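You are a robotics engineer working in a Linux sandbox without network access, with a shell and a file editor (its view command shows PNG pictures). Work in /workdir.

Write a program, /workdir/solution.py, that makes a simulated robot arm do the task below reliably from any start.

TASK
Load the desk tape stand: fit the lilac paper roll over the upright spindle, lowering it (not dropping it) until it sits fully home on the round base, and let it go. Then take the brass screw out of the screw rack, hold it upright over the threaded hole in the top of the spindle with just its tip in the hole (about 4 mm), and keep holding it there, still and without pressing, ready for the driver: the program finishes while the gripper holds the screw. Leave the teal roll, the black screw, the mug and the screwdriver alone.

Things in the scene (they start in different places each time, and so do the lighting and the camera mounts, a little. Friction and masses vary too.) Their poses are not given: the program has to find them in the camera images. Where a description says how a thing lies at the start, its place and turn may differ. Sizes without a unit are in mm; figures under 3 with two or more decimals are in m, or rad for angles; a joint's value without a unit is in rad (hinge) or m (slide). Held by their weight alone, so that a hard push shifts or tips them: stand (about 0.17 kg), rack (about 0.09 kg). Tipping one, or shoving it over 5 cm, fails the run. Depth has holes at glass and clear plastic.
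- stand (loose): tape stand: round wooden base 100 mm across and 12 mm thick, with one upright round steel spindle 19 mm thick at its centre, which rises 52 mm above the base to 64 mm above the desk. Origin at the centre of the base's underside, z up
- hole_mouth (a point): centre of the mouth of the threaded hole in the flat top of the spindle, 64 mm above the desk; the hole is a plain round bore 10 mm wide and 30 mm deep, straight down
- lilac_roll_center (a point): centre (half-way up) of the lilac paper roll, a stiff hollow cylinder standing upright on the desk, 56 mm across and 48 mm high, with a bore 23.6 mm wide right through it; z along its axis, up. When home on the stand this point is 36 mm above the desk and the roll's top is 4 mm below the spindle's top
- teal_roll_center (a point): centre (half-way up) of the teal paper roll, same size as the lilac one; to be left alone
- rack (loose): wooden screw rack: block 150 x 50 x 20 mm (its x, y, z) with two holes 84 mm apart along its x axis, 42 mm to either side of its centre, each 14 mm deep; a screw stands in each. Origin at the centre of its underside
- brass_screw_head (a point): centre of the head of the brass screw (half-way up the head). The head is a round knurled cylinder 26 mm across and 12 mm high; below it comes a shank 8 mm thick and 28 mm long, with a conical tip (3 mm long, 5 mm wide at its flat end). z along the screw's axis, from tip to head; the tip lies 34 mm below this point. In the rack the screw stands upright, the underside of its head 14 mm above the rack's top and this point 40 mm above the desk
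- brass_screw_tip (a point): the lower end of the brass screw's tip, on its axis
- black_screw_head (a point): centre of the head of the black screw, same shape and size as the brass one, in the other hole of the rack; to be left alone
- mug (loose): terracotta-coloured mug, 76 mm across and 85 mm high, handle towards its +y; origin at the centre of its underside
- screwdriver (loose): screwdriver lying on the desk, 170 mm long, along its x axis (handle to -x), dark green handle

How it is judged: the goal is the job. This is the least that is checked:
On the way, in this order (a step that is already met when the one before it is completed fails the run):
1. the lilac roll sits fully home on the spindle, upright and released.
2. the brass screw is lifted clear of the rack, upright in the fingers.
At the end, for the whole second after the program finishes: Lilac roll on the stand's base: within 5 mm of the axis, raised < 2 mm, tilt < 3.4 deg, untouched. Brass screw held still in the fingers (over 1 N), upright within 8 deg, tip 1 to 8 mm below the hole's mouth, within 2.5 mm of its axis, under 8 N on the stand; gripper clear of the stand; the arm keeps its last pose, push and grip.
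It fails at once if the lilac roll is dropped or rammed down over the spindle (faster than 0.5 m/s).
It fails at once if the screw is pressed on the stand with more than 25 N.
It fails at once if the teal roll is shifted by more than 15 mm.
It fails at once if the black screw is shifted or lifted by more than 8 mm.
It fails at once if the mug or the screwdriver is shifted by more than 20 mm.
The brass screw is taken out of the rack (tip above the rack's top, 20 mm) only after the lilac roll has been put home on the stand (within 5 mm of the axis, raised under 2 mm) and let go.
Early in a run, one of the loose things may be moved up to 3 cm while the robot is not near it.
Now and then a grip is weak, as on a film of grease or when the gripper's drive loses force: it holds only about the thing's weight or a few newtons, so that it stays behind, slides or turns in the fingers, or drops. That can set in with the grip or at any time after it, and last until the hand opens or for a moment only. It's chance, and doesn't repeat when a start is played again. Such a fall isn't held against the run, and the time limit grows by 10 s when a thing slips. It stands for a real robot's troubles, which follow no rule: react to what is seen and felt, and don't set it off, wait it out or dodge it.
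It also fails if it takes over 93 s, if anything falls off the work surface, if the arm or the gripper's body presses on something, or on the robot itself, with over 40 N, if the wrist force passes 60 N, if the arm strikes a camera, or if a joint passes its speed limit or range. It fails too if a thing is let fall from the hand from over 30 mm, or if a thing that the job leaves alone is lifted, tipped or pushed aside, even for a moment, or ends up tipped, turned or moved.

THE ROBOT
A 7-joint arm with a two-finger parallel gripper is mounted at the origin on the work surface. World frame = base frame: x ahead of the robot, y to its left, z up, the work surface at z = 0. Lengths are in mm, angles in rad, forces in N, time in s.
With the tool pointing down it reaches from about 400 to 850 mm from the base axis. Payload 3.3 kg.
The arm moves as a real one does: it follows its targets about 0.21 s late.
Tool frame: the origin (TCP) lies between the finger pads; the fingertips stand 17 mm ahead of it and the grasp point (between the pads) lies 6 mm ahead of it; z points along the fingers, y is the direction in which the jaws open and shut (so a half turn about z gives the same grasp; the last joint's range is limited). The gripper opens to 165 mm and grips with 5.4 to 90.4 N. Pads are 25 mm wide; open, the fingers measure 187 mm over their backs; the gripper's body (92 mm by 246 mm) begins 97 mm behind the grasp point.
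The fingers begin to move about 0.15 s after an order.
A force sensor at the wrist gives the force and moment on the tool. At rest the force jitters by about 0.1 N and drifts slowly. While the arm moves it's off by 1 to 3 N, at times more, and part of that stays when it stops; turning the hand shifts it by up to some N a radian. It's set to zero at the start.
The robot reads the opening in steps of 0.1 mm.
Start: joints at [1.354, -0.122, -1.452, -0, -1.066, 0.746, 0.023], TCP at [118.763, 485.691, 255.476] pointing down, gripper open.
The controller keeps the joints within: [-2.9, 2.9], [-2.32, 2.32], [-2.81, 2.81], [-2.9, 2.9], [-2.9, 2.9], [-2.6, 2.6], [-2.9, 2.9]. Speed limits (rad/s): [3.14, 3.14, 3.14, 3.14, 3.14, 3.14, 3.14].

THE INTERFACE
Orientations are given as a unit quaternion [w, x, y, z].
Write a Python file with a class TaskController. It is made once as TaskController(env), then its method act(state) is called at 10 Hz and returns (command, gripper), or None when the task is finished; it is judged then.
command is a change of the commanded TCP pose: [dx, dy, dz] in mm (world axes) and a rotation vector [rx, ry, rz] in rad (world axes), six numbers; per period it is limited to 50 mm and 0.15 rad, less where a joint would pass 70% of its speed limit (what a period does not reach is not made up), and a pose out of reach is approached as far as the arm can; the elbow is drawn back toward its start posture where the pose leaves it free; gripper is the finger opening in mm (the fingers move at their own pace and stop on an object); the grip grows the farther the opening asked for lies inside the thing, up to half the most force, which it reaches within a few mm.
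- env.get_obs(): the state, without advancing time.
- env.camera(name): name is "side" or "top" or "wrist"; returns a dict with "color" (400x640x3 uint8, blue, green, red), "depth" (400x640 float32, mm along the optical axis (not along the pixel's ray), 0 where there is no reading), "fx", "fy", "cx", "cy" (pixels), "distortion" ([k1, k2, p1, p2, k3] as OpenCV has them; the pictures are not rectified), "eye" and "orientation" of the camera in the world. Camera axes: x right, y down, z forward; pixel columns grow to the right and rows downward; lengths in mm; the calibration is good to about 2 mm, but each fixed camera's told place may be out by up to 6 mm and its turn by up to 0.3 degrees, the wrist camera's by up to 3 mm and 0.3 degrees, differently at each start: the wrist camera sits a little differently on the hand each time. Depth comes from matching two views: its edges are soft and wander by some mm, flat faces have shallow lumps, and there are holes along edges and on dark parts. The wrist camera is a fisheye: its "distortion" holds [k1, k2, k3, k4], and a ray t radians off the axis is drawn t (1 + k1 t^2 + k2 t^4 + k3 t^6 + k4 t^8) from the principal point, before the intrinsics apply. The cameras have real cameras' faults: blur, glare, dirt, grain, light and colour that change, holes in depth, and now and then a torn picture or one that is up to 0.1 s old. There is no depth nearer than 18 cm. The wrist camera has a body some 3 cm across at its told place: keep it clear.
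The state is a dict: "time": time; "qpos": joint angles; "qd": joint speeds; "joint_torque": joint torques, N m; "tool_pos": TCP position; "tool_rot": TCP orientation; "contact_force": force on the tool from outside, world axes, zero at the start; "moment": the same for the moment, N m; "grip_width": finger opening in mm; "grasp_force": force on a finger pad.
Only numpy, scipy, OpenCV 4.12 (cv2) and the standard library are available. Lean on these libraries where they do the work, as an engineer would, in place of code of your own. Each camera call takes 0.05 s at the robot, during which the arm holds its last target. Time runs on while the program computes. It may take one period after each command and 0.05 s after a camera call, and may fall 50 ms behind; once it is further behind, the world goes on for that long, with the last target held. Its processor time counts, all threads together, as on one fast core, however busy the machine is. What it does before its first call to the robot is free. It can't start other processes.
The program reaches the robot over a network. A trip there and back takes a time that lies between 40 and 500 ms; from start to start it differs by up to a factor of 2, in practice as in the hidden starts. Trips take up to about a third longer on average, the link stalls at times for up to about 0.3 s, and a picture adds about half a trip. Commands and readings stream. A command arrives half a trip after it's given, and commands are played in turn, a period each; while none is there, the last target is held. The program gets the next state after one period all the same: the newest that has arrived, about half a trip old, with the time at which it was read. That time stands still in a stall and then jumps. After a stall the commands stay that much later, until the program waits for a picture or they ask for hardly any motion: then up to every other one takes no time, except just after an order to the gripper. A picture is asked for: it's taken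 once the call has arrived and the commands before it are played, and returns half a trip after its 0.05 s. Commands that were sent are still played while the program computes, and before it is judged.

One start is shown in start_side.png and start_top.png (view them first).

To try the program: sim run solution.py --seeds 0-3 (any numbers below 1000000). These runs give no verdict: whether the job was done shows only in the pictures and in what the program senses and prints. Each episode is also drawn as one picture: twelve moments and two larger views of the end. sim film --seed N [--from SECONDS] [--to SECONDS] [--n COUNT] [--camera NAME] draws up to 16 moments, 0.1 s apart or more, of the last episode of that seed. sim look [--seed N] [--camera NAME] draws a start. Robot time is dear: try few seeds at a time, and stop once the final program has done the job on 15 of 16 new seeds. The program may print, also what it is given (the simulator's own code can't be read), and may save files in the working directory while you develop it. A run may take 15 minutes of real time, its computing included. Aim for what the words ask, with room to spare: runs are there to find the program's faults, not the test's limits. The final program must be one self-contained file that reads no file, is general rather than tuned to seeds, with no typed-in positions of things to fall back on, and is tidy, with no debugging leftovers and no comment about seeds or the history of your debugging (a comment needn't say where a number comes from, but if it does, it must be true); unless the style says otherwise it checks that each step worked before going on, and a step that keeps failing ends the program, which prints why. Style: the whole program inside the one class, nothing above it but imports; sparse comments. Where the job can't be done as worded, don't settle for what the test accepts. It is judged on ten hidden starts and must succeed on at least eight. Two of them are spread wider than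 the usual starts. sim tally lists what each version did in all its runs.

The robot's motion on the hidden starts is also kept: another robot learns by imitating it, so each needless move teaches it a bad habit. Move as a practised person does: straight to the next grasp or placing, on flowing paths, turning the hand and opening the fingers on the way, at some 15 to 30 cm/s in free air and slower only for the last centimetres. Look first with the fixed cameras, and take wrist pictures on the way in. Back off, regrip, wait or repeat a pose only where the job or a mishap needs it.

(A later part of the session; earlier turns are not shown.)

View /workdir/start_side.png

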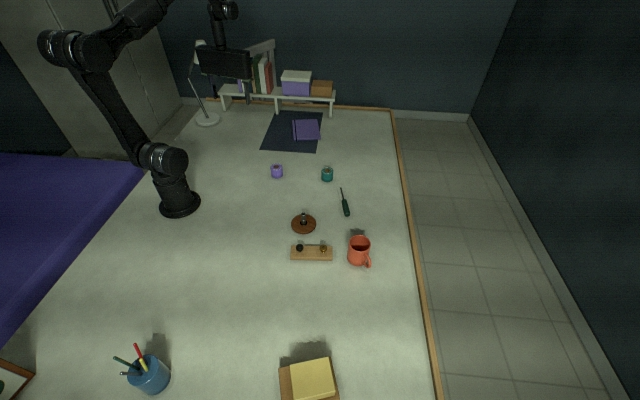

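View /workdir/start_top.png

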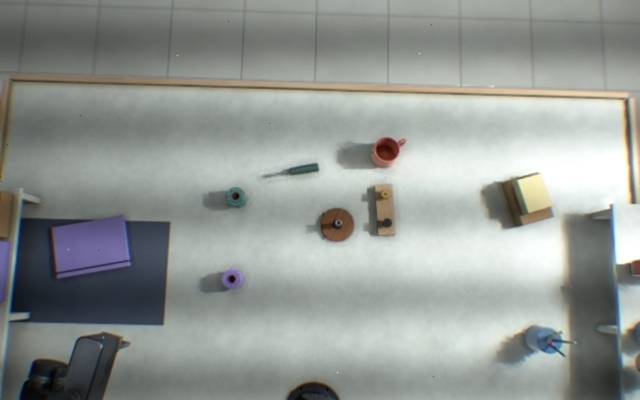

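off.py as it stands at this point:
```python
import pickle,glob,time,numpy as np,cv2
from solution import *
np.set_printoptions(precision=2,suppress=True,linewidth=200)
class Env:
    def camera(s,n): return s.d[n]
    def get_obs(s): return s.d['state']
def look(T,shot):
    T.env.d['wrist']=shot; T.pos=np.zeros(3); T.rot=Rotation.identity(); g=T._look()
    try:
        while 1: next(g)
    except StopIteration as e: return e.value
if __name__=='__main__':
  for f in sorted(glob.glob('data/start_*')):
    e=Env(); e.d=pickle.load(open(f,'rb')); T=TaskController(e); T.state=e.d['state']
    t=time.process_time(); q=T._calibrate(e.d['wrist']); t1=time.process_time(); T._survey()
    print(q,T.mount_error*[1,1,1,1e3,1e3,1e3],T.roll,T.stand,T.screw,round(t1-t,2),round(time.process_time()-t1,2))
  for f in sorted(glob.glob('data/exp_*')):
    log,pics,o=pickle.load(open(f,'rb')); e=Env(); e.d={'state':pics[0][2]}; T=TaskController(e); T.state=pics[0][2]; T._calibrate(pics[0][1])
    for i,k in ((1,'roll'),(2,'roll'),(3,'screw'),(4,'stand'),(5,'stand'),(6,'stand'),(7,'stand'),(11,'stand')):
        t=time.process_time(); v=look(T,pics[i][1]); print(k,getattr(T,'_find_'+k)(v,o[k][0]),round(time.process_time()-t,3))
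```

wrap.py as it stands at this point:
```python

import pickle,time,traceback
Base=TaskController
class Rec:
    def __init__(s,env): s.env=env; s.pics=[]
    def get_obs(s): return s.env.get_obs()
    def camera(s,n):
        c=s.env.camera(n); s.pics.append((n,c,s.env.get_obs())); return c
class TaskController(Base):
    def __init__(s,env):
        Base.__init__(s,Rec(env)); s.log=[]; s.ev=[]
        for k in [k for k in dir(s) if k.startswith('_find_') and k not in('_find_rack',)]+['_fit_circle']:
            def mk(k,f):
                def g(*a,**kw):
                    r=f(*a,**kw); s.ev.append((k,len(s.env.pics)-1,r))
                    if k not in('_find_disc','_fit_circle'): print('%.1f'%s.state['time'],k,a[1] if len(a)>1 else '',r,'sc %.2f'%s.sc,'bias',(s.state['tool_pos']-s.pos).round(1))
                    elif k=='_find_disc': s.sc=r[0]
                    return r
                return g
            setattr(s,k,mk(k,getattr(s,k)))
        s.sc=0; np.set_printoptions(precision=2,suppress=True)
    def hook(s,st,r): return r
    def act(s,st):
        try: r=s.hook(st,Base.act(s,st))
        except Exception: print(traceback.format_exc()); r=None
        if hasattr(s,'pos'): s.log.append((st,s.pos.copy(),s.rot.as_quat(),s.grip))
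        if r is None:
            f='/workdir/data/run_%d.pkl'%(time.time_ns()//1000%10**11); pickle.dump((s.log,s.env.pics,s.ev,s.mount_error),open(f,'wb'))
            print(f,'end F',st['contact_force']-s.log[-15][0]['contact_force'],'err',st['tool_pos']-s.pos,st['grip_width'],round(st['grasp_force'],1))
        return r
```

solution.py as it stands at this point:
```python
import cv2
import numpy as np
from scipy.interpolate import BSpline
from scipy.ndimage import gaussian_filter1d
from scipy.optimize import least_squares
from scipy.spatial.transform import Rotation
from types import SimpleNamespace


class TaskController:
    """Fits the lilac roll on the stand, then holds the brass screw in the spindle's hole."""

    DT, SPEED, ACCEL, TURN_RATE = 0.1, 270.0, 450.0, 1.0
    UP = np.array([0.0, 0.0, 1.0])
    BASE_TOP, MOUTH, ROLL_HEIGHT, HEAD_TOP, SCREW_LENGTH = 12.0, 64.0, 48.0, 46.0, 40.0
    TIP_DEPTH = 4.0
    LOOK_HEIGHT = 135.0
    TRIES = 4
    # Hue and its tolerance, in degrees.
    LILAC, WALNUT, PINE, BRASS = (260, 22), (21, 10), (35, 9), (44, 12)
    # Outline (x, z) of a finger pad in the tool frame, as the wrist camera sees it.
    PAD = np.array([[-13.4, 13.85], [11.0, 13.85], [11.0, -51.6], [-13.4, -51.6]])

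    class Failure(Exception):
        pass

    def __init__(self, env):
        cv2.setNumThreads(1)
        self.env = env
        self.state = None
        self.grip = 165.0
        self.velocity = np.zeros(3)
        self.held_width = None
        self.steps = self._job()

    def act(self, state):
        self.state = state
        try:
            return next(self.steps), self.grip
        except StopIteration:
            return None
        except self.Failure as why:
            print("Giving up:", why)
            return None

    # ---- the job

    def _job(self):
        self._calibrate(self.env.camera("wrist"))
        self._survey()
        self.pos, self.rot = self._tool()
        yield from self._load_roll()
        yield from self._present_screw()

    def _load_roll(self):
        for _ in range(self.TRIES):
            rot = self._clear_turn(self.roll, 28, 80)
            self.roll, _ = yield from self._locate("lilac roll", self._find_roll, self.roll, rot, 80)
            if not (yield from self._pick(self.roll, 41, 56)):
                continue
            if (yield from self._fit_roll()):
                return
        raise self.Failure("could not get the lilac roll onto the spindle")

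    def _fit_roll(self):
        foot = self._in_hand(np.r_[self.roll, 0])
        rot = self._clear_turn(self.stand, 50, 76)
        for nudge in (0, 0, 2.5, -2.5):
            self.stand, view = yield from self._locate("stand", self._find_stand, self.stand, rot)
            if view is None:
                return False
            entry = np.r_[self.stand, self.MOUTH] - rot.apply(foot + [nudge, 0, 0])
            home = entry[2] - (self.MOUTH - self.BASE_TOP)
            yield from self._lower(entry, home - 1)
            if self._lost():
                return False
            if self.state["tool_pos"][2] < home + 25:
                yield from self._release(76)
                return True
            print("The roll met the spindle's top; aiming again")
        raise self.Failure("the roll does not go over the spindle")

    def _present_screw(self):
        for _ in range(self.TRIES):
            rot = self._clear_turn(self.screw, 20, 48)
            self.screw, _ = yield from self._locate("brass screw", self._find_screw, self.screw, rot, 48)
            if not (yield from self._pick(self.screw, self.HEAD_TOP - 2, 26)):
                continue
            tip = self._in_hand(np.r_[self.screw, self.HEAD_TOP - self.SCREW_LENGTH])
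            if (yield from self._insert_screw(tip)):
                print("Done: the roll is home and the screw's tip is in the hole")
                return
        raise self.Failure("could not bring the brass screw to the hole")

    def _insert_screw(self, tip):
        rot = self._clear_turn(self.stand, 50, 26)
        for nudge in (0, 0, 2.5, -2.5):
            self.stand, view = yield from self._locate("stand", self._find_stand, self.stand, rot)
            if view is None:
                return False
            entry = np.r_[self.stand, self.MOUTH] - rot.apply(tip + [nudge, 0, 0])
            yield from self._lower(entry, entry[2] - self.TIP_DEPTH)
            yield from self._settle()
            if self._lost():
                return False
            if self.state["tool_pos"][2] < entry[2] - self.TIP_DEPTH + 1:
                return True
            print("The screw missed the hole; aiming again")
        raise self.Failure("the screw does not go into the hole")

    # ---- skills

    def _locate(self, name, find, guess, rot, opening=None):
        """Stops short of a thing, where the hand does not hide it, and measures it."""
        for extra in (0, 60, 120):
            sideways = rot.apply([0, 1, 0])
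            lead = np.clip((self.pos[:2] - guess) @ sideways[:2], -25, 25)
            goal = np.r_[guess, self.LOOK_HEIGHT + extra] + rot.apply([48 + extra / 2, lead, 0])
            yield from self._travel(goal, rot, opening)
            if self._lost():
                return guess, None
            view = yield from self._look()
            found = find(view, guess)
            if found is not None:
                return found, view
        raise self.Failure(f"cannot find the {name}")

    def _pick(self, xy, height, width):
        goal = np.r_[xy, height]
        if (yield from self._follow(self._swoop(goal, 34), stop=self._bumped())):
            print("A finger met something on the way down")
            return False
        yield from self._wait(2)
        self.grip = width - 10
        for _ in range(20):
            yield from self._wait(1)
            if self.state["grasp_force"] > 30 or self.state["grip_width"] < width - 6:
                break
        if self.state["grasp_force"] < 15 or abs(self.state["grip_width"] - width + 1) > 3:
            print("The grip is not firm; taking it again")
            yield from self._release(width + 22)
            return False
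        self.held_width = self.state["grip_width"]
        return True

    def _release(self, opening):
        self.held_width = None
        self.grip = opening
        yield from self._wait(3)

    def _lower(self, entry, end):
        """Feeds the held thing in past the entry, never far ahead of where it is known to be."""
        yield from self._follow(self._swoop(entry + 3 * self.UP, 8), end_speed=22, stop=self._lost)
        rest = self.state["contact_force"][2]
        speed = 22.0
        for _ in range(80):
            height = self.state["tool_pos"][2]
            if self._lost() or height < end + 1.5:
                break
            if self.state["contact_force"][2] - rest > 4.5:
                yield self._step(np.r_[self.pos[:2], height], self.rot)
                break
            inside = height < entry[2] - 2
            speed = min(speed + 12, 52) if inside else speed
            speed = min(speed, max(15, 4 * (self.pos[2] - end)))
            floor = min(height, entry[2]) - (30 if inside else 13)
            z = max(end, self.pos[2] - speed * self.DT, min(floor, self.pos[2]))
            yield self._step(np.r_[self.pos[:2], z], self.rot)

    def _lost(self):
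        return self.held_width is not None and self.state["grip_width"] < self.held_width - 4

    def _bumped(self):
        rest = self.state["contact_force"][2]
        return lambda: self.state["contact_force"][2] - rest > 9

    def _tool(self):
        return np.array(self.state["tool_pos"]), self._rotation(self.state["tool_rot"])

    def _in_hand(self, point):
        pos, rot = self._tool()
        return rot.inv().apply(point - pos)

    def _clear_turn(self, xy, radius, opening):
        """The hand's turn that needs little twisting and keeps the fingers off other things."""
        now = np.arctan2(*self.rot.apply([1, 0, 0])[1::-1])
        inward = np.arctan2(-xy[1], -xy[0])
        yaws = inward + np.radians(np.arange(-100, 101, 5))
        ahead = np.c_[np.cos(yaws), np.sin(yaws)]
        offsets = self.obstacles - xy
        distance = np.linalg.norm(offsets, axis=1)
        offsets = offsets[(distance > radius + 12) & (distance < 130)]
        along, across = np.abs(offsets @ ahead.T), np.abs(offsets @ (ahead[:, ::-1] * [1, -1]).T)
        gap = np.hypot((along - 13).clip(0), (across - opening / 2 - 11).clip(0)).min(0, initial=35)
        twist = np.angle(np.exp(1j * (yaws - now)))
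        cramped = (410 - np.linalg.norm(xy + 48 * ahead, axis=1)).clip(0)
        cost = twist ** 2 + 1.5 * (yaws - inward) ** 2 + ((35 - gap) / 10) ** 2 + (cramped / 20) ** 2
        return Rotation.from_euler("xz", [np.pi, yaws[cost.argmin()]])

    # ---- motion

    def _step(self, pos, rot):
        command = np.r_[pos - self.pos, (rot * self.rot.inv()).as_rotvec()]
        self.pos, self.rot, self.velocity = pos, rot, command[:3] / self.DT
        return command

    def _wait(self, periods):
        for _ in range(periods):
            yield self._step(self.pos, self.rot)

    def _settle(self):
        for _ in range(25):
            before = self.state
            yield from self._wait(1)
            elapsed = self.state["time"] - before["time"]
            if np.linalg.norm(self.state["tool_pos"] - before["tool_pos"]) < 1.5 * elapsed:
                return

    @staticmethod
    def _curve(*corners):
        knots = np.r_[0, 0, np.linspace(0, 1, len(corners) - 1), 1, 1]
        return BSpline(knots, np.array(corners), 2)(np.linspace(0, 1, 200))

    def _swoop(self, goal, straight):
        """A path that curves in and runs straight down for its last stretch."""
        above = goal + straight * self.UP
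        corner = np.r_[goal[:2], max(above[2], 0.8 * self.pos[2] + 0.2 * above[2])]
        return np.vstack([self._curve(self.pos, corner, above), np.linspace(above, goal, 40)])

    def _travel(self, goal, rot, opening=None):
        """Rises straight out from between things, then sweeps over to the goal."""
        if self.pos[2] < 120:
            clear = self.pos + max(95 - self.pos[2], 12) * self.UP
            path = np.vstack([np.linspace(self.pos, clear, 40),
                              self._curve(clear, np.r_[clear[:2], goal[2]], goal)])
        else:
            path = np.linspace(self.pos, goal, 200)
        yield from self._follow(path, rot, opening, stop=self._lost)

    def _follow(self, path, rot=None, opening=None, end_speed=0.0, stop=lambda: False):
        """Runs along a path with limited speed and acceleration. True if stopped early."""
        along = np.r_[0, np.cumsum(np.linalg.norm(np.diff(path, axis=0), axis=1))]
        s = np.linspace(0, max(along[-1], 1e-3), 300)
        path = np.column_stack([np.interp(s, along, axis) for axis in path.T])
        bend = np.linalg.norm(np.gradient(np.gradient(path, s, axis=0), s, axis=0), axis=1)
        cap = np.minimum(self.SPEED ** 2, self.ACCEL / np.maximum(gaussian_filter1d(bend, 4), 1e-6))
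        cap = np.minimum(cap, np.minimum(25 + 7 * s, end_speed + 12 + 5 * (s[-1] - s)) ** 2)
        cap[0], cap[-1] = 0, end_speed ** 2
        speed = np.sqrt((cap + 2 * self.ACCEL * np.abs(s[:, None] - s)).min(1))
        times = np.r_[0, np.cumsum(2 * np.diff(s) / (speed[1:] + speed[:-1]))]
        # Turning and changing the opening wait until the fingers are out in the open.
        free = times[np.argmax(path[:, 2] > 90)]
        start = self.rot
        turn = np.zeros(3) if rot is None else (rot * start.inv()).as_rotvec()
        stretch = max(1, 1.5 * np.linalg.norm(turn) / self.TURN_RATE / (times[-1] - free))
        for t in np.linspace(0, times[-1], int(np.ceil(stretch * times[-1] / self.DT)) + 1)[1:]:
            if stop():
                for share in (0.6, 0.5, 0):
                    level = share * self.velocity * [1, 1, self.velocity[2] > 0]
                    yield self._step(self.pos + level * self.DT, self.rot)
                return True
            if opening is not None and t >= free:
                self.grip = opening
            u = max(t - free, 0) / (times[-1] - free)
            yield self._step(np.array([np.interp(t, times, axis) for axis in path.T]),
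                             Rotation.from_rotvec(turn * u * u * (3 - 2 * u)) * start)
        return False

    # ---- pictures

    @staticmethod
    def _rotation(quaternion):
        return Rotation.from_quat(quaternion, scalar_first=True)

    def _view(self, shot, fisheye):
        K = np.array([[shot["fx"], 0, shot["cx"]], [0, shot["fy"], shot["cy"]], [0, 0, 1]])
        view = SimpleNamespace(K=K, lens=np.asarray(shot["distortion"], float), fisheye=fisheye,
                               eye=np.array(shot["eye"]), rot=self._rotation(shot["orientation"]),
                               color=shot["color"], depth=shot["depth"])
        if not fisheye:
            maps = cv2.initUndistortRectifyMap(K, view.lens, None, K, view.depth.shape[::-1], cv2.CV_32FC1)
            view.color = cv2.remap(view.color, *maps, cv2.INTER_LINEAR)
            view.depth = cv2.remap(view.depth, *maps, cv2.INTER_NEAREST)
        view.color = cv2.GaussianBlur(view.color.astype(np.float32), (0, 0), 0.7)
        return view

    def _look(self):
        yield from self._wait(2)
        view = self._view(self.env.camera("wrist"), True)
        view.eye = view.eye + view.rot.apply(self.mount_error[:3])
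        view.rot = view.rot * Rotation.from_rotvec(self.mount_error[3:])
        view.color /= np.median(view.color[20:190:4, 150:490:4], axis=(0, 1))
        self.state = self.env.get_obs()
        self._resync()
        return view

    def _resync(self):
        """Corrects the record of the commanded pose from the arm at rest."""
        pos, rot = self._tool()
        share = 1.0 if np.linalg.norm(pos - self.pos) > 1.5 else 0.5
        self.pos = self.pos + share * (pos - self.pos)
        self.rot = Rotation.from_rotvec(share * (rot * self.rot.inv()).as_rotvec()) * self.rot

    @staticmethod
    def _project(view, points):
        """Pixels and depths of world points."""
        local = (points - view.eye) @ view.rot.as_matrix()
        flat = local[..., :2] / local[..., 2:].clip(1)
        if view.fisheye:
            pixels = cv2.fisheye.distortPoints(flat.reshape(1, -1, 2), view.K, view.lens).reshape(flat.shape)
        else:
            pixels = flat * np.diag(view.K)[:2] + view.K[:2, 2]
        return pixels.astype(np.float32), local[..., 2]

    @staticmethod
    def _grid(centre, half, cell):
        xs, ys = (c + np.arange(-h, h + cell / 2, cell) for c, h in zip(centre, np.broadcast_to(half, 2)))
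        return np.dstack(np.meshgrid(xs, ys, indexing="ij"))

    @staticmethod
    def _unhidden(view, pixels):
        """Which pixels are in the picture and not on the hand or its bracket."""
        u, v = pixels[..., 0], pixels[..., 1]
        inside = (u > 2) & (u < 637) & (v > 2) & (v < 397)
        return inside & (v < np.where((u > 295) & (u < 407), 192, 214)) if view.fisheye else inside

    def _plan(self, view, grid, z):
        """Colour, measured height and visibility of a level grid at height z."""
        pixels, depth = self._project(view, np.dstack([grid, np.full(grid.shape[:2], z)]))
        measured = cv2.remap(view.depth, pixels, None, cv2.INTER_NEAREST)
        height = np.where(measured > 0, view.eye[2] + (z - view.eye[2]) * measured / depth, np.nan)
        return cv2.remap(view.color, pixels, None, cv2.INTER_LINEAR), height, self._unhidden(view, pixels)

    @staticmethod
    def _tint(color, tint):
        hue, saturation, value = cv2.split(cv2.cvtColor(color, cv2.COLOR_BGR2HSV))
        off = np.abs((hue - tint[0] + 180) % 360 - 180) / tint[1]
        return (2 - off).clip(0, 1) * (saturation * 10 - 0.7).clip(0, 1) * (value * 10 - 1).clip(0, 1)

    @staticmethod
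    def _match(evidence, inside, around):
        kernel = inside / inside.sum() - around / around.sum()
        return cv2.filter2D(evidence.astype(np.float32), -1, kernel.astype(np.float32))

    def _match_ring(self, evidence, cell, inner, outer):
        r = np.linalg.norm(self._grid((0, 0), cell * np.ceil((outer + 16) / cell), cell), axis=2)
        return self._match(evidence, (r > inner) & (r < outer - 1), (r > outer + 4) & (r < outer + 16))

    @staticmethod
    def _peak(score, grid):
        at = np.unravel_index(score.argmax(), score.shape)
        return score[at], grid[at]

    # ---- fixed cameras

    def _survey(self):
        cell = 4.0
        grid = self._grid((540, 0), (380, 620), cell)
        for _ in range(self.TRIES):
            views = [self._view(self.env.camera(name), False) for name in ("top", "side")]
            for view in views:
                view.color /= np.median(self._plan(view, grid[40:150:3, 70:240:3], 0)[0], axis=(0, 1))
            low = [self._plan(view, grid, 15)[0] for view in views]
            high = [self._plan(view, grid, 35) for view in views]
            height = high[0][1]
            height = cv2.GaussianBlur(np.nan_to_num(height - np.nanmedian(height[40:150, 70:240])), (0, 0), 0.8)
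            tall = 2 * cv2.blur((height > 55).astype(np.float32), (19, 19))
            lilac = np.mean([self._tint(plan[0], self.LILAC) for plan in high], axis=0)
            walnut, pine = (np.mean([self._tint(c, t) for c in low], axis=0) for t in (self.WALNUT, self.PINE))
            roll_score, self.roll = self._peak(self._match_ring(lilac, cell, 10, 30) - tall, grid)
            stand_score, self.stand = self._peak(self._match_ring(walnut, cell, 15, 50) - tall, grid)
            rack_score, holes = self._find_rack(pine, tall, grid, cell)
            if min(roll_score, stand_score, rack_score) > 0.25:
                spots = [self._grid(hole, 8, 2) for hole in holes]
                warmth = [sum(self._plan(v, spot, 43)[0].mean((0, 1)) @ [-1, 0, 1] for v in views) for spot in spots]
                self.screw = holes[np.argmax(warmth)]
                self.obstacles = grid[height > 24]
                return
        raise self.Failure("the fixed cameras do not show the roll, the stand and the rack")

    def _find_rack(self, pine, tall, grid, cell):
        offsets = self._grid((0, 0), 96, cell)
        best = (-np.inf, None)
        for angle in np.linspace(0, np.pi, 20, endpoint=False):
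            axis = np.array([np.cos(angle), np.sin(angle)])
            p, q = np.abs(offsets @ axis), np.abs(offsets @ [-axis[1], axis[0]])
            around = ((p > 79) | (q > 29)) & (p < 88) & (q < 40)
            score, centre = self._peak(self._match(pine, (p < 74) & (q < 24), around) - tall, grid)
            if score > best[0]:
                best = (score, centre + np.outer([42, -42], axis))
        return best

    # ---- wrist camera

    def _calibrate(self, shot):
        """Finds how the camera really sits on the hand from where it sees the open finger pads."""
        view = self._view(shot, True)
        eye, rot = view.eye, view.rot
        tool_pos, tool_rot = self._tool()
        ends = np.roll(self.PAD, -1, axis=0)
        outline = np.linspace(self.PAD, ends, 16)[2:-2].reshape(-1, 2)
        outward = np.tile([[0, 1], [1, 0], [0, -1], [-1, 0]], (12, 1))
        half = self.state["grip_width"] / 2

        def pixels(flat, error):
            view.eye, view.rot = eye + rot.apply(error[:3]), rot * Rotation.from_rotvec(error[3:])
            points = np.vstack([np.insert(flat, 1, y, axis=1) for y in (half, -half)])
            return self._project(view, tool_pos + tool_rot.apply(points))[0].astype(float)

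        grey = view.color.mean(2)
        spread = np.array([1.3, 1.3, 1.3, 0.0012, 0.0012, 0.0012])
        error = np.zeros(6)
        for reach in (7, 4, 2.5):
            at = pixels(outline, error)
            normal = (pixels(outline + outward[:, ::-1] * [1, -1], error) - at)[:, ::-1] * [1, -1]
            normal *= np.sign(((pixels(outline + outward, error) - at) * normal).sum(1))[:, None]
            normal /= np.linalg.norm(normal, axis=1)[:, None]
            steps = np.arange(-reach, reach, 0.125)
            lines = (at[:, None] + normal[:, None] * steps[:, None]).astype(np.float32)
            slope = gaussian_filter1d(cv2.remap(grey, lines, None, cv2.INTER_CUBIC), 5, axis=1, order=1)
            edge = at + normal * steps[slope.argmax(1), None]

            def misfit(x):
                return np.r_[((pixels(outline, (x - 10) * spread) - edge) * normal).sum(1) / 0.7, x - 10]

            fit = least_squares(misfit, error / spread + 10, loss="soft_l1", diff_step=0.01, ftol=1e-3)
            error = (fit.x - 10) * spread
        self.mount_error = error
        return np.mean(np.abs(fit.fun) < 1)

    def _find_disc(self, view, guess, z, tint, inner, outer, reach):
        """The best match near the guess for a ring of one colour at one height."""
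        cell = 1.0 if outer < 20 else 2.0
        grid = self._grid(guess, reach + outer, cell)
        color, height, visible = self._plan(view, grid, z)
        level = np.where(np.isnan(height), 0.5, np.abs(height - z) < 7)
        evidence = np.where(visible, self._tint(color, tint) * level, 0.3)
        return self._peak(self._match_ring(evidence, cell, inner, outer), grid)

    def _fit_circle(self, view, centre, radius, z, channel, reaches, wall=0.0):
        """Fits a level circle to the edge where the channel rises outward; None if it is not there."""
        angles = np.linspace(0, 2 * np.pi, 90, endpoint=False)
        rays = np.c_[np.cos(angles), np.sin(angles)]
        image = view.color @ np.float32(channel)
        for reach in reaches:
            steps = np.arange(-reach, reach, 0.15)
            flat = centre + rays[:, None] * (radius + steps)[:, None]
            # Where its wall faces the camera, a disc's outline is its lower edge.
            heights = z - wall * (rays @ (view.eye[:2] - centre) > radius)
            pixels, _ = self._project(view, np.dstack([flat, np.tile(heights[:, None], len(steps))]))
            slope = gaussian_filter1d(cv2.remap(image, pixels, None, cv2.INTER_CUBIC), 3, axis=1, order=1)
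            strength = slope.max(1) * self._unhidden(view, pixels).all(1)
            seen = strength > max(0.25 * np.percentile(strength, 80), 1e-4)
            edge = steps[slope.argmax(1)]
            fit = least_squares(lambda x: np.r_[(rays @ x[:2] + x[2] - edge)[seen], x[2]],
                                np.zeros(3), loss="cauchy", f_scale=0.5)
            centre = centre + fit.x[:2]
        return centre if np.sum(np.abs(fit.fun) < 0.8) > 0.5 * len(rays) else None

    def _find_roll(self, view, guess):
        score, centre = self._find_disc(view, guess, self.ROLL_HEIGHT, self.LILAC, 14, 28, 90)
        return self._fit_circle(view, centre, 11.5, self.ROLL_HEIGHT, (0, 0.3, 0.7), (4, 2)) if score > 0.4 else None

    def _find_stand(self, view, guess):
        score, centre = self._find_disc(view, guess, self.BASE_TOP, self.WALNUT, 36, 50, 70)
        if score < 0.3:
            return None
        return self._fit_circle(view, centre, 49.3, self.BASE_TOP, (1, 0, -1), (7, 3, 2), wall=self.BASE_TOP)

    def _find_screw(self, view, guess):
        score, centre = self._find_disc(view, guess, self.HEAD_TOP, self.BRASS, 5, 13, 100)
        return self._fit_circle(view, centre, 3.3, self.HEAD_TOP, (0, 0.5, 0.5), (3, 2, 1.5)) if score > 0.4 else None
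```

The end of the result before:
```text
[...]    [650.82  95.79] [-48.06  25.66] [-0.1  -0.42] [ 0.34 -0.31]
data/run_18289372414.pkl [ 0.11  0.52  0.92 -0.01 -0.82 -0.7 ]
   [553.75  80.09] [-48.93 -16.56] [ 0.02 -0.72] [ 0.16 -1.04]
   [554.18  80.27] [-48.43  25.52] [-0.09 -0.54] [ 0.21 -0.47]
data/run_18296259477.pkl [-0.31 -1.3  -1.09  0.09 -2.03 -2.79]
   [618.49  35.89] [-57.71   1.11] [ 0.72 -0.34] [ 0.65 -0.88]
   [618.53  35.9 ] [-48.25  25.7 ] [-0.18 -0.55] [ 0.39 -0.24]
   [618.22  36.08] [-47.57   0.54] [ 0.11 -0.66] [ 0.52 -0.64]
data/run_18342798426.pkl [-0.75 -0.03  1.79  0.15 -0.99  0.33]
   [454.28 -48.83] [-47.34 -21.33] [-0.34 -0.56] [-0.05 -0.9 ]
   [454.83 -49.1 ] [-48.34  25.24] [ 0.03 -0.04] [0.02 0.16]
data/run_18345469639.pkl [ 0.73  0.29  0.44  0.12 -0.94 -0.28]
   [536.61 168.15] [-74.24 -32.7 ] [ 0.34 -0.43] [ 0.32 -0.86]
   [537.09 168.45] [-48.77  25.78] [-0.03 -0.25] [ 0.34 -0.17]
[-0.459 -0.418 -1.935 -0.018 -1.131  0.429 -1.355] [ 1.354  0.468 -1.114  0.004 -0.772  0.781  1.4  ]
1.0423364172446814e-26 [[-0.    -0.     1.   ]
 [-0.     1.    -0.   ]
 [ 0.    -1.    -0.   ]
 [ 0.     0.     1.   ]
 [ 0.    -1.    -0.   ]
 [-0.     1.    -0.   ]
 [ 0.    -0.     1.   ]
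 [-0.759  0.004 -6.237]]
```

```bash
cd /workdir; cat > an2.py <<'E'
from off import *
for f in sorted(glob.glob('data/run_*')):
    log,pics,ev,m=pickle.load(open(f,'rb')); e=Env(); e.d={'state':pics[0][2]}; T=TaskController(e); T.mount_error=m; T.state=pics[0][2]; T._resync=lambda:0
    try:
        roll=[r for k,i,r in ev if k=='_find_roll'][-1]
        held=[l[0] for l in log if l[0]['grasp_force']>40 and l[0]['grip_width']>50]
        T.state=held[0]; foot=T._in_hand(np.r_[roll,48]); y0=foot[1]; foot[1]=0
        T.state=held[-1]; p,r=T._tool(); rel=(p+r.apply(foot))[:2]
        k,i,st=[x for x in ev if x[0]=='_find_stand'][-1]; v=look(T,pics[i][1]); Rt=T._rotation(pics[i][2]['tool_rot']).inv()
        b=T._fit_circle(v,st,28,60,(-1,0,1),(3,2)); b2=T._fit_circle(v,st,11.8,60,(0,.3,.7),(2,1.5)); sp=T._fit_circle(v,st,9,64,(-.3,-.3,-.3),(1.5,1.5))
        print(f[-10:],m*[1,1,1,1e3,1e3,1e3],*[None if x is None else Rt.apply(np.r_[x-rel,0])[:2] for x in (b,b2,sp,st)])
    except Exception as x: print(f,x)
E
python3 an2.py
cat > fk2.py <<'E'
import pickle,numpy as np
from scipy.spatial.transform import Rotation as R
np.set_printoptions(precision=2,suppress=True,linewidth=200)
x,q,P=pickle.load(open('data/fk.pkl','rb'))
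r=R.identity(len(q)); rs=[r]
for i in range(7):
    w=x[3*i:3*i+3]; r=r*R.from_rotvec(np.outer(q[:,i],w/np.linalg.norm(w))); rs.append(r)
A=np.concatenate([r.as_matrix() for r in rs],2).reshape(-1,24); s=np.linalg.lstsq(A,P.ravel(),rcond=1e-7)[0]; print(s.reshape(8,3),np.abs(A@s-P.ravel()).max(),R.from_rotvec(x[21:]).as_matrix())
print(q[:3],q[-3:])
E
python3 fk2.py
```

```text
036216.pkl [-0.68 -0.91  0.29  0.23 -0.62  0.3 ] [-0.71  0.08] [-0.03 -0.58] [-0.1  -1.07] [ 0.09 -0.86]
821106.pkl [ 1.84 -0.57 -0.03  0.15 -0.17  0.64] [-0.9  -0.35] [-0.09 -0.66] [ 0.65 -1.1 ] [ 0.32 -1.02]
941981.pkl [-0.54  2.75 -0.94 -0.25 -1.45 -0.93] [-1.77 -0.84] [-0.97 -0.66] [-0.   -0.11] [-0.12  0.35]
006218.pkl [ 0.03  1.79 -2.22 -0.15 -0.93  0.33] [-1.21 -0.55] [-0.17 -0.24] [ 0.06 -0.1 ] [0.16 0.31]
372414.pkl [ 0.11  0.52  0.92 -0.01 -0.82 -0.7 ] [-1.31 -0.73] [-0.51 -0.45] [-0.37 -0.22] [-0.27  0.33]
259477.pkl [-0.31 -1.3  -1.09  0.09 -2.03 -2.79] [-1.24 -0.72] [-0.27 -0.88] [0.63 0.1 ] [0.49 0.72]
798426.pkl [-0.75 -0.03  1.79  0.15 -0.99  0.33] [-1.46 -0.8 ] [-0.48 -0.51] [-0.29 -0.02] [-0.32  0.03]
469639.pkl [ 0.73  0.29  0.44  0.12 -0.94 -0.28] [-1.28 -0.51] [-0.25 -0.03] [-0.17  0.27] [-0.14  0.52]
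[[ -0.    -0.   118.61]
 [  0.     3.15 118.61]
 [ -0.     3.15 367.99]
 [ -0.     3.15 232.95]
 [  0.    -7.02 232.95]
 [  0.    -7.02 136.02]
 [  0.    -7.02 179.18]
 [  0.    -0.   179.18]] 1.1311840353300795e-11 [[ 1. -0. -0.]
 [ 0.  1. -0.]
 [ 0.  0.  1.]]
[[ 1.35 -0.12 -1.45  0.   -1.07  0.74  0.02]
 [ 1.35 -0.12 -1.45  0.   -1.07  0.74  0.02]
 [ 1.18 -0.14 -1.51  0.   -1.06  0.71 -0.08]] [[ 0.41  0.3  -1.26  0.   -0.86  0.71  0.02]
 [ 0.39  0.1  -1.47  0.   -0.93  0.63  0.03]
 [ 0.34 -0.14 -1.69 -0.   -1.02  0.57  0.03]]
```

```bash
cd /workdir; python3 - <<'E'
s=open('solution.py').read()
head=s[:s.index("    DT, SPEED")]
pics=s[s.index("    # ---- pictures"):s.index("    def _find_roll")]
body='''    DT, SPEED, ACCEL, TURN_RATE = 0.1, 270.0, 450.0, 1.0
    UP = np.array([0.0, 0.0, 1.0])
    BASE_TOP, MOUTH, ROLL_HEIGHT, RACKED_TOP, SCREW_LENGTH, SHANK = 12.0, 64.0, 48.0, 46.0, 40.0, 28.0
    TIP_DEPTH = 4.0
    LOOK_HEIGHT, STANDOFF = 140.0, 48.0
    ROLL_OPENING, SCREW_OPENING = 78.0, 48.0
    TRIES = 5
    # Hue and its tolerance, in degrees.
    LILAC, WALNUT, PINE, BRASS = (260, 22), (21, 10), (35, 9), (44, 12)
    # Cylinders (radius, from, to) along the axis, about the point where the thing is gripped.
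    ROLL_SOLID, SCREW_SOLID = [(28, -24, 24)], [(13, -6, 6), (4, -34, -6)]
    # Outline (x, z) of a finger pad in the tool frame, as the wrist camera sees it.
    PAD = np.array([[-13.4, 13.85], [11.0, 13.85], [11.0, -51.6], [-13.4, -51.6]])

    class Failure(Exception):
        pass

    def __init__(self, env):
        cv2.setNumThreads(1)
        self.env = env
        self.state = None
        self.grip = 165.0
        self.velocity = np.zeros(3)
        self.held_width = None
        self.slipped = False
        self.last_held = None
        self.steps = self._job()

    def act(self, state):
        self.state = state
        if self.held_width is not None and not self._lost():
            self.last_held = np.array(state["tool_pos"])
            self.slipped |= state["grasp_force"] < 20
        try:
            return next(self.steps), self.grip
        except StopIteration:
            return None
        except self.Failure as why:
            print("Giving up:", why)
            return None

    # ---- the job

    def _job(self):
        self.pos, self.rot = self._tool()
        self._calibrate()
        roll, self.stand, screw = self._survey()
        yield from self._load_roll(roll)
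        yield from self._present_screw(screw)
        print("Done: the roll is home and the screw's tip is held in the hole")

    def _load_roll(self, guess):
        opening, wide = self.ROLL_OPENING, False
        for _ in range(self.TRIES):
            roll = yield from self._locate("lilac roll", self._find_roll, guess, 28, opening, wide)
            guess, wide = roll.at[:2], False
            if roll.axis is not None:
                yield from self._stand_roll_up(roll)
            elif roll.at[2] > self.ROLL_HEIGHT and np.linalg.norm(guess - self.stand) < 8:
                return
            elif (yield from self._pick(roll.at - 7 * self.UP, 56, opening)):
                if (yield from self._fit_roll(self._in_hand(roll.at - self.ROLL_HEIGHT * self.UP), guess)):
                    return
            if self._lost():
                print("The roll slipped out of the fingers")
                guess, wide = yield from self._after_loss(guess, opening)
        raise self.Failure("could not get the lilac roll onto the spindle")

    def _fit_roll(self, foot, came_from):
        if not (yield from self._measure_stand()):
            return False
        home = yield from self._insert(foot, self.rot, self.MOUTH - self.BASE_TOP + 0.8, leash=12)
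        if not home and not self._lost():
            print("The roll does not go over the spindle; putting it down to take it afresh")
            yield from self._set_down(foot, came_from, self.rot)
        elif home:
            yield from self._release(self.ROLL_OPENING)
        return home

    def _stand_roll_up(self, roll):
        print("The roll lies on its side; standing it up")
        tilt = yield from self._pick_lying(roll, (roll.axis, -roll.axis), 56, self.ROLL_OPENING)
        if tilt is not None:
            rot = self._best_turn(np.r_[roll.at[:2], 28], 28, self.ROLL_OPENING, tilt)
            foot = self._in_hand(roll.at) - 24 * rot.inv().apply(self.UP)
            yield from self._set_down(foot, roll.at[:2], rot)

    def _present_screw(self, guess):
        opening, wide, screw = self.SCREW_OPENING, False, None
        for _ in range(self.TRIES + 1):
            if screw is None:
                screw = yield from self._locate("brass screw", self._find_screw, guess, 15, opening, wide)
            guess, wide, seated = screw.at[:2], False, False
            if screw.axis is not None:
                yield from self._seat_fallen_screw(screw)
                guess = self.stand
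            elif screw.at[2] > self.MOUTH:
                # Its head rests on the spindle: the fingertips must stay above the roll.
                if (yield from self._pick(screw.at + 3.5 * self.UP, 26, opening)):
                    yield from self._follow(self._lift(self.SHANK - self.TIP_DEPTH))
                    if (yield from self._holds_still()):
                        return
                    seated = yield from self._seat_screw()
            elif (yield from self._pick(screw.at - 2 * self.UP, 26, opening)):
                tip = self._in_hand(screw.at - self.SCREW_LENGTH * self.UP)
                if (yield from self._measure_stand()):
                    guess = self.stand
                    if (yield from self._insert(tip, self.rot, self.TIP_DEPTH, leash=7)):
                        if (yield from self._holds_still()):
                            return
                        seated = yield from self._seat_screw()
                    elif not self._lost():
                        raise self.Failure("the screw does not go into the hole")
            screw = self._thing(np.r_[self.stand, self.MOUTH + self.SCREW_LENGTH - self.SHANK]) if seated else None
            if self._lost():
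                print("The screw slipped out of the fingers")
                guess, wide = yield from self._after_loss(guess, opening)
        raise self.Failure("could not bring the brass screw to the hole")

    def _holds_still(self):
        """Whether the hand is at rest where it was sent, with nothing to cast doubt on the grip."""
        for _ in range(0 if self.slipped else 20):
            before = self.state
            yield from self._wait(1)
            moved = np.linalg.norm(self.state["tool_pos"] - before["tool_pos"])
            still = moved < 3 * (self.state["time"] - before["time"])
            if self.slipped or self._lost():
                break
            if still and abs(self.state["tool_pos"][2] - self.pos[2]) < 0.7:
                return True
        return False

    def _seat_screw(self):
        """Lets the hole take the screw, which sets it upright at a known height for a new grip."""
        if self._lost():
            return False
        print("The screw may have shifted in the fingers; seating it in the hole for a new grip")
        yield from self._feed(self.pos[2], self.pos[2] - 14, leash=7, doubt=14)
        if self._lost():
            return False
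        yield from self._release(self.SCREW_OPENING)
        return True

    def _seat_fallen_screw(self, screw):
        print("The screw lies on its side; standing it in the hole")
        tilt = yield from self._pick_lying(screw, (screw.axis,), 26, self.SCREW_OPENING)
        if tilt is None:
            return
        rot = self._best_turn(np.r_[self.stand, self.MOUTH + 18], 50, self.SCREW_OPENING, tilt)
        tip = self._in_hand(screw.at) - 34 * rot.inv().apply(self.UP)
        self.slipped = True
        yield from self._travel(np.r_[self.stand, self.LOOK_HEIGHT], rot)
        if (yield from self._insert(tip, rot, self.TIP_DEPTH, leash=7)):
            yield from self._seat_screw()
        elif not self._lost():
            raise self.Failure("the screw does not go into the hole")

    # ---- skills

    def _locate(self, name, find, guess, radius, opening=None, wide=False):
        """Stops short of a thing, where the hand does not hide it, and measures it."""
        extra = 60 * wide
        for _ in range(self.TRIES):
            rot = self._best_turn(np.r_[guess, 42], radius, opening or self.held_width)
            lead = np.clip((self.pos[:2] - guess) @ rot.apply([0, 1, 0])[:2], -25, 25)
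            goal = np.r_[guess, self.LOOK_HEIGHT + extra] + rot.apply([self.STANDOFF + extra, lead, 0])
            goal[:2] *= max(1, 350 / np.linalg.norm(goal[:2]))
            yield from self._travel(goal, rot, opening)
            if self._lost():
                return None
            view = yield from self._look()
            found = find(view, guess)
            if found is None:
                extra = min(extra + 60, 120)
            elif extra or np.linalg.norm(found.at[:2] - guess) > 70:
                guess, extra = found.at[:2], 0
            else:
                self._update_obstacles(view, guess)
                return found
        raise self.Failure(f"cannot find the {name} in a pose it can be worked with")

    def _measure_stand(self):
        stand = yield from self._locate("stand", self._find_stand, self.stand, 50)
        if stand is not None:
            self.stand = stand.at[:2]
        return not self._lost()

    def _pick(self, goal, width, opening):
        rot = self.rot
        if self._gap(goal, rot, width / 2, opening) < 8 and self.pos[2] > 120:
            rot = self._best_turn(goal, width / 2, opening)
        path = self._swoop(goal, min(34, self.pos[2] - goal[2]))
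        return (yield from self._grasp(path, rot, width, opening))

    def _pick_lying(self, thing, axes, width, opening):
        """Grips a lying thing with the hand leaning to its top end; gives the tilt that sets it upright."""
        goal = np.r_[thing.at[:2], max(thing.at[2], 15)]
        options = []
        for axis in axes:
            heading = np.arctan2(axis[1], axis[0])
            quarter = np.pi / 2 - np.arcsin(axis[2])
            for lean in np.radians((45, 35, 25)):
                for yaw, sign in ((heading, -1), (heading + np.pi, 1)):
                    rot = self._hand(yaw, sign * lean)
                    cost = self._turn_cost(goal, rot, yaw, width / 2, opening) + 8 * (quarter - 2 * lean) ** 2
                    options.append((cost, rot, sign * (lean - quarter)))
        _, rot, tilt = min(options, key=lambda option: option[0])
        # The finger's lower corner has to stay off the desk.
        goal[2] = max(goal[2], 2 + np.abs(rot.inv().apply(self.UP)) @ [12.5, 0, 17])
        yield from self._travel(np.r_[goal[:2], self.LOOK_HEIGHT], rot, opening)
        if (yield from self._grasp(np.linspace(self.pos, goal, 50), rot, width, opening)):
            return tilt
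        return None

    def _grasp(self, path, rot, width, opening):
        rest = self.state["contact_force"][2]
        if (yield from self._follow(path, rot, stop=lambda: self.state["contact_force"][2] - rest > 9)):
            print("A finger met something on the way down")
            return False
        yield from self._wait(1)
        for _ in range(3):
            self.grip = width - 10
            closed = 0
            for _ in range(25):
                yield from self._wait(1)
                closed += self.state["grip_width"] < width + 2
                if self.state["grasp_force"] > 30 or closed > 3:
                    break
            between = abs(self.state["grip_width"] - width + 1) < 3
            if between and self.state["grasp_force"] > 30:
                self.held_width, self.slipped = self.state["grip_width"], False
                self.last_held = np.array(self.state["tool_pos"])
                return True
            print("The grip is weak" if between else "The fingers did not close on the thing")
            yield from self._release(opening, confirm=True)
            if not between:
                break
        return False

    def _release(self, opening, confirm=False):
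        self.held_width = None
        self.grip = opening
        yield from self._wait(3)
        for _ in range(20 * confirm):
            if self.state["grip_width"] > opening - 8:
                break
            yield from self._wait(1)

    def _after_loss(self, origin, opening):
        """Opens the hand; gives where to look for the thing, and whether it may have strayed."""
        yield from self._release(opening)
        if self.last_held[2] < 80 and np.linalg.norm(self.last_held[:2] - origin) < 10:
            return origin, False
        return self.last_held[:2], True

    def _set_down(self, foot, xy, rot):
        goal = np.r_[xy, 0] - rot.apply(foot)
        yield from self._travel(np.r_[goal[:2], self.LOOK_HEIGHT], rot)
        yield from self._follow(np.linspace(self.pos, goal + 16 * self.UP, 50), end_speed=20, stop=self._lost)
        yield from self._feed(goal[2], goal[2] - 2, leash=10, doubt=14)
        if not self._lost():
            yield from self._release(self.ROLL_OPENING)

    def _insert(self, point, rot, depth, leash):
        """Brings a point of the held thing to the top of the spindle and feeds it down by depth."""
        aim = np.r_[self.stand, self.MOUTH] - rot.apply(point)
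        doubt = 14 * self.slipped
        path = self._swoop(aim + (3 + doubt) * self.UP, 12)
        forward = np.cross(rot.apply([0, 1, 0]), self.UP)
        for nudge in ((3, 0), (-3, 0), (0, 3), (0, -3), (6, 0), (-6, 0), None):
            yield from self._follow(path, end_speed=18, stop=self._lost)
            blocked_at = yield from self._feed(aim[2], aim[2] - depth, leash, doubt)
            if self._lost():
                return False
            if blocked_at is None or blocked_at < aim[2] - 15:
                return True
            if nudge is None:
                return False
            print("Met the top of the spindle; trying a little to one side")
            self.slipped, doubt = True, 0
            aim[2] = max(aim[2], blocked_at + 0.5)
            target = aim + nudge[0] * forward + nudge[1] * rot.apply([0, 1, 0]) + 3 * self.UP
            path = self._curve(self.pos, np.r_[self.pos[:2], target[2] + 3], target + 3 * self.UP, target)

    def _feed(self, entry, end, leash, doubt):
        """Lowers to end; gives the height at which something stopped it, or None.

        Readings come late, so wherever contact may come (at the entry, or up to doubt before
        the entry or the end) the target is kept within leash of the height last reported.
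        """
        rest = self.state["contact_force"][2]
        speed, waited = 18.0, 0
        while not self._lost():
            height = self.state["tool_pos"][2]
            if self.state["contact_force"][2] - rest > 4.5 or waited > 20:
                yield self._step(np.r_[self.pos[:2], height], self.rot)
                return height
            if height < end + 1.3:
                break
            if height < entry - 1.5:
                floor, speed = height - 32, min(speed + 12, 52)
            else:
                floor = min(height, entry + doubt) - leash
            floor = max(floor, min(height, end + doubt) - leash, end)
            step = min(speed, max(15, 4 * (self.pos[2] - end))) * self.DT
            z = min(self.pos[2], max(self.pos[2] - step, floor))
            waited = waited + 1 if self.pos[2] - z < 0.05 else 0
            yield self._step(np.r_[self.pos[:2], z], self.rot)
        return None

    def _lost(self):
        return self.held_width is not None and self.state["grip_width"] < self.held_width - 4

    def _tool(self):
        return np.array(self.state["tool_pos"]), self._rotation(self.state["tool_rot"])

    def _in_hand(self, point):
        """Where a point on the axis of the gripped thing is in the tool frame; the jaws centre it."""
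        pos, rot = self._tool()
        return rot.inv().apply(point - pos) * [1, 0, 1]

    # ---- choosing the hand's turn

    @staticmethod
    def _hand(yaw, tilt=0.0):
        return Rotation.from_euler("yxz", [-tilt, np.pi, yaw])

    def _gap(self, goal, rot, radius, opening):
        """Least distance from the fingers and the gripper's body to other things, up to 30 mm."""
        distance = np.linalg.norm(self.obstacles[:, :2] - goal[:2], axis=1)
        local = (self.obstacles[(distance > radius + 12) & (distance < 240)] - goal) @ rot.as_matrix()
        boxes = (([0, 0, -37], [12.5, opening / 2 + 11, 54]), ([0, 0, -150], [46, 123, 59]))
        return min(np.linalg.norm((np.abs(local - centre) - half).clip(0), axis=1).min(initial=30)
                   for centre, half in boxes)

    def _turn_cost(self, goal, rot, yaw, radius, opening):
        twist = (rot * self.rot.inv()).magnitude()
        off_centre = np.angle(np.exp(1j * (yaw - np.arctan2(-goal[1], -goal[0]))))
        look = np.linalg.norm((goal + rot.apply([self.STANDOFF, 0, 0]))[:2])
        wrist = np.linalg.norm((goal - rot.apply([0, 0, 360]))[:2])
        awkward = max(400 - look, 0) / 25 + abs(wrist - np.clip(wrist, 420, 760)) / 40
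        crowded = (30 - self._gap(goal, rot, radius, opening)) / 8
        return twist ** 2 + 1.5 * off_centre ** 2 + 100 * (abs(off_centre) > 2.3) + awkward ** 2 + crowded ** 2

    def _best_turn(self, goal, radius, opening, tilt=0.0):
        yaws = np.arctan2(-goal[1], -goal[0]) + np.radians(np.arange(-112, 113, 8))
        return self._hand(min(yaws, key=lambda yaw: self._turn_cost(
            goal, self._hand(yaw, tilt), yaw, radius, opening)), tilt)

    # ---- motion

    def _step(self, pos, rot):
        command = np.r_[pos - self.pos, (rot * self.rot.inv()).as_rotvec()]
        self.pos, self.rot, self.velocity = pos, rot, command[:3] / self.DT
        return command

    def _wait(self, periods):
        for _ in range(periods):
            yield self._step(self.pos, self.rot)

    @staticmethod
    def _curve(*corners):
        knots = np.r_[0, 0, np.linspace(0, 1, len(corners) - 1), 1, 1]
        return BSpline(knots, np.array(corners), 2)(np.linspace(0, 1, 200))

    def _lift(self, rise):
        return np.linspace(self.pos, self.pos + rise * self.UP, 40)

    def _swoop(self, goal, straight):
        """A path that curves in and runs straight down for its last stretch."""
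        above = goal + straight * self.UP
        corner = np.r_[goal[:2], max(above[2], 0.8 * self.pos[2] + 0.2 * above[2])]
        return np.vstack([self._curve(self.pos, corner, above), np.linspace(above, goal, 40)])

    def _travel(self, goal, rot, opening=None):
        """Rises straight out from between things, then sweeps over to the goal."""
        if self.pos[2] < 125:
            lift = self._lift(max(92 - self.pos[2], 14))
            corner = np.r_[self.pos[:2], goal[2]]
            level = corner + (goal - corner) * min(0.6, 130 / max(np.linalg.norm(goal - corner), 1))
            path = np.vstack([lift, self._curve(lift[-1], corner, level, goal)])
        else:
            path = np.linspace(self.pos, goal, 200)
        yield from self._follow(path, rot, opening, stop=self._lost)

    def _follow(self, path, rot=None, opening=None, end_speed=0.0, stop=lambda: False):
        """Runs along a path with limited speed and acceleration. True if stopped early."""
        along = np.r_[0, np.cumsum(np.linalg.norm(np.diff(path, axis=0), axis=1))]
        s = np.linspace(0, max(along[-1], 1e-3), 300)
        path = np.column_stack([np.interp(s, along, axis) for axis in path.T])
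        bend = np.linalg.norm(np.gradient(np.gradient(path, s, axis=0), s, axis=0), axis=1)
        cap = np.sqrt(self.ACCEL / np.maximum(gaussian_filter1d(bend, 4), 1e-6)).clip(15, self.SPEED)
        cap = np.minimum(cap, end_speed + 12 + 5 * (s[-1] - s))
        if self.held_width is not None and path[0, 2] < 100:
            cap = np.minimum(cap, 15 + 4.5 * s)
        cap[0], cap[-1] = 0, end_speed
        speed = np.sqrt((cap ** 2 + 2 * self.ACCEL * np.abs(s[:, None] - s)).min(1))
        times = np.r_[0, np.cumsum(2 * np.diff(s) / (speed[1:] + speed[:-1]))]
        # The hand turns and the fingers change their opening only out in the open.
        free = times[path[:, 2] > 95]
        begin, finish = (free[0], free[-1]) if len(free) > 1 else (0, times[-1])
        start = self.rot
        turn = np.zeros(3) if rot is None else (rot * start.inv()).as_rotvec()
        stretch = max(1, 1.5 * np.linalg.norm(turn) / self.TURN_RATE / (finish - begin))
        clock = times + (stretch - 1) * (times - begin).clip(0, finish - begin)
        for tick in np.linspace(0, clock[-1], int(np.ceil(clock[-1] / self.DT)) + 1)[1:]:
            if stop():
                for share in (0.6, 0.5, 0):
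                    coast = share * self.velocity * [1, 1, self.velocity[2] > 0]
                    yield self._step(self.pos + coast * self.DT, self.rot)
                return True
            t = np.interp(tick, clock, times)
            if opening is not None and t >= begin:
                self.grip = opening
            u = np.clip((t - begin) / (finish - begin), 0, 1)
            yield self._step(np.array([np.interp(t, times, axis) for axis in path.T]),
                             Rotation.from_rotvec(turn * u * u * (3 - 2 * u)) * start)
        return False

'''
def rep(a,b):
    global pics
    assert pics.count(a)==1,a
    pics=pics.replace(a,b)
rep('''        """Colour, measured height and visibility of a level grid at height z."""
        pixels, depth = self._project(view, np.dstack([grid, np.full(grid.shape[:2], z)]))
        measured = cv2.remap(view.depth, pixels, None, cv2.INTER_NEAREST)
        height = np.where(measured > 0, view.eye[2] + (z - view.eye[2]) * measured / depth, np.nan)
        return cv2.remap(view.color, pixels, None, cv2.INTER_LINEAR), height, self._unhidden(view, pixels)
''','''        """Colour, measured surface point and visibility on the rays through a level grid at height z."""
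        level = np.dstack([grid, np.full(grid.shape[:2], z)])
        pixels, depth = self._project(view, level)
        measured = cv2.remap(view.depth, pixels, None, cv2.INTER_NEAREST)
        points = view.eye + (level - view.eye) * np.where(measured > 0, measured / depth, np.nan)[..., None]
        return cv2.remap(view.color, pixels, None, cv2.INTER_LINEAR), points, self._unhidden(view, pixels)
''')
rep("height = high[0][1]\n","height = high[0][1][..., 2]\n")
rep("roll_score, self.roll =","roll_score, roll =")
rep("stand_score, self.stand =","stand_score, stand =")
rep('''                self.screw = holes[np.argmax(warmth)]
                self.obstacles = grid[height > 24]
                return
''','''                # From this far the depth rounds things off, so they count as a little taller.
                self.obstacles = np.dstack([grid, height + 12])[height > 18]
                return roll, stand, holes[np.argmax(warmth)]
''')
rep('''    def _calibrate(self, shot):''','''    def _calibrate(self):''')
rep('''        view = self._view(shot, True)
        eye, rot''','''        view = self._view(self.env.camera("wrist"), True)
        eye, rot''')
rep('''        return np.mean(np.abs(fit.fun) < 1)
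''','')
rep('''        color, height, visible = self._plan(view, grid, z)
        level = np.where(np.isnan(height), 0.5, np.abs(height - z) < 7)
''','''        color, points, visible = self._plan(view, grid, z)
        level = np.where(np.isnan(points[..., 2]), 0.5, np.abs(points[..., 2] - z) < 6.5)
''')
rep('''    def _find_disc(''','''    def _update_obstacles(self, view, centre):
        _, points, visible = self._plan(view, self._grid(centre, 150, 4), 30)
        points = points[visible & (points[..., 2] > 16) & (points[..., 2] < 100)]
        near = np.abs(self.obstacles[:, :2] - centre).max(1) < 140
        seen = self._unhidden(view, self._project(view, self.obstacles)[0])
        self.obstacles = np.vstack([self.obstacles[~(near & seen)], points])

    def _find_disc(''')
tail='''    def _fit_lying(self, view, guess, tint, solid, areas):
        """Fits a solid of revolution on its side to a raised patch of its colour and size."""
        radius, cell = solid[0][0], 1.5
        color, points, visible = self._plan(view, self._grid(guess, 280, cell), radius)
        mask = visible & (self._tint(color, tint) > 0.6) & ~(points[..., 2] < 2.5)
        mask = cv2.morphologyEx(mask.astype(np.uint8), cv2.MORPH_OPEN, np.ones((2, 2), np.uint8))
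        count, labels, stats, _ = cv2.connectedComponentsWithStats(mask)

        def direction(x):
            return np.array([np.cos(x[3]) * np.cos(x[4]), np.sin(x[3]) * np.cos(x[4]), np.sin(x[4])])

        def distances(x, cloud):
            along = (cloud - x[:3]) @ direction(x)
            out = np.linalg.norm(np.cross(cloud - x[:3], direction(x)), axis=1)
            parts = np.array([[out - r, np.maximum(low - along, along - high)] for r, low, high in solid])
            return (np.linalg.norm(parts.clip(0), axis=1) + parts.max(1).clip(None, 0)).min(0)

        fits = []
        for label in range(1, count):
            cloud = points[(labels == label) & (points[..., 2] > 0)]
            if not areas[0] < stats[label, cv2.CC_STAT_AREA] * cell ** 2 < areas[1] or len(cloud) < 50:
                continue
            cloud = cloud[::len(cloud) // 200 + 1]
            top = cloud[cloud[:, 2] >= np.percentile(cloud[:, 2], 75)].mean(0)
            for heading in np.linspace(0, 2 * np.pi, 8, endpoint=False):
                fits.append(least_squares(distances, np.r_[top - radius * self.UP, heading, 0], args=(cloud,),
                                          loss="soft_l1", x_scale=[1, 1, 1, 0.05, 0.05], max_nfev=25))
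        best = min(fits, key=lambda fit: fit.cost / len(fit.fun), default=None)
        if best is None or np.median(np.abs(best.fun)) > 2 or abs(best.x[4]) > 0.8:
            return None
        return self._thing(best.x[:3], direction(best.x))

    @staticmethod
    def _thing(at, axis=None):
        """Upright: at is the centre of its top. Lying: at is where to grip it, axis points to its top."""
        return SimpleNamespace(at=at, axis=axis)

    def _find_stand(self, view, guess):
        score, xy = self._find_disc(view, guess, self.BASE_TOP, self.WALNUT, 36, 50, 70)
        if score > 0.3:
            xy = self._fit_circle(view, xy, 49.3, self.BASE_TOP, (1, 0, -1), (7, 3, 2), wall=self.BASE_TOP)
            if xy is not None:
                return self._thing(np.r_[xy, self.BASE_TOP])
        return None

    def _find_upright(self, view, guess, tops, tint, hole, outer):
        """Finds a round top of the given colour by the dark hole in its middle."""
        for top in tops:
            score, xy = self._find_disc(view, guess, top, tint, hole + 2, outer, 110)
            if score > 0.45:
                xy = self._fit_circle(view, xy, hole, top, (0, 0.4, 0.6), (min(hole, 4), 2, 1.5))
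                if xy is not None:
                    return self._thing(np.r_[xy, top])
        return None

    def _find_roll(self, view, guess):
        tops = (self.ROLL_HEIGHT, self.ROLL_HEIGHT + self.BASE_TOP)
        return (self._find_upright(view, guess, tops, self.LILAC, 11.5, 28)
                or self._fit_lying(view, guess, self.LILAC, self.ROLL_SOLID, (1200, 6000)))

    def _find_screw(self, view, guess):
        tops = (self.RACKED_TOP, self.MOUTH + self.SCREW_LENGTH - self.SHANK)
        return (self._find_upright(view, guess, tops, self.BRASS, 3.3, 13)
                or self._fit_lying(view, guess, self.BRASS, self.SCREW_SOLID, (250, 1300)))
'''
open('solution.py','w').write(head+body+pics+tail)
w=open('wrap.py').read()
w=w.replace("not in('_find_rack',)","not in('_find_rack','_find_upright')").replace("r,'sc","(r.at,r.axis) if r else r,'sc")
open('wrap.py','w').write(w)
E
python3 - <<'E'
import sys; sys.path.insert(0,'/workdir')
from solution import *
T=TaskController(None)
print(T._hand(0.3,0).as_matrix().round(2)); print(T._hand(0,0.5).as_matrix().round(2))
E
```

```text
[[ 0.96  0.3   0.  ]
 [ 0.3  -0.96 -0.  ]
 [ 0.    0.   -1.  ]]
[[ 0.88  0.   -0.48]
 [-0.   -1.   -0.  ]
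 [-0.48  0.   -0.88]]
```

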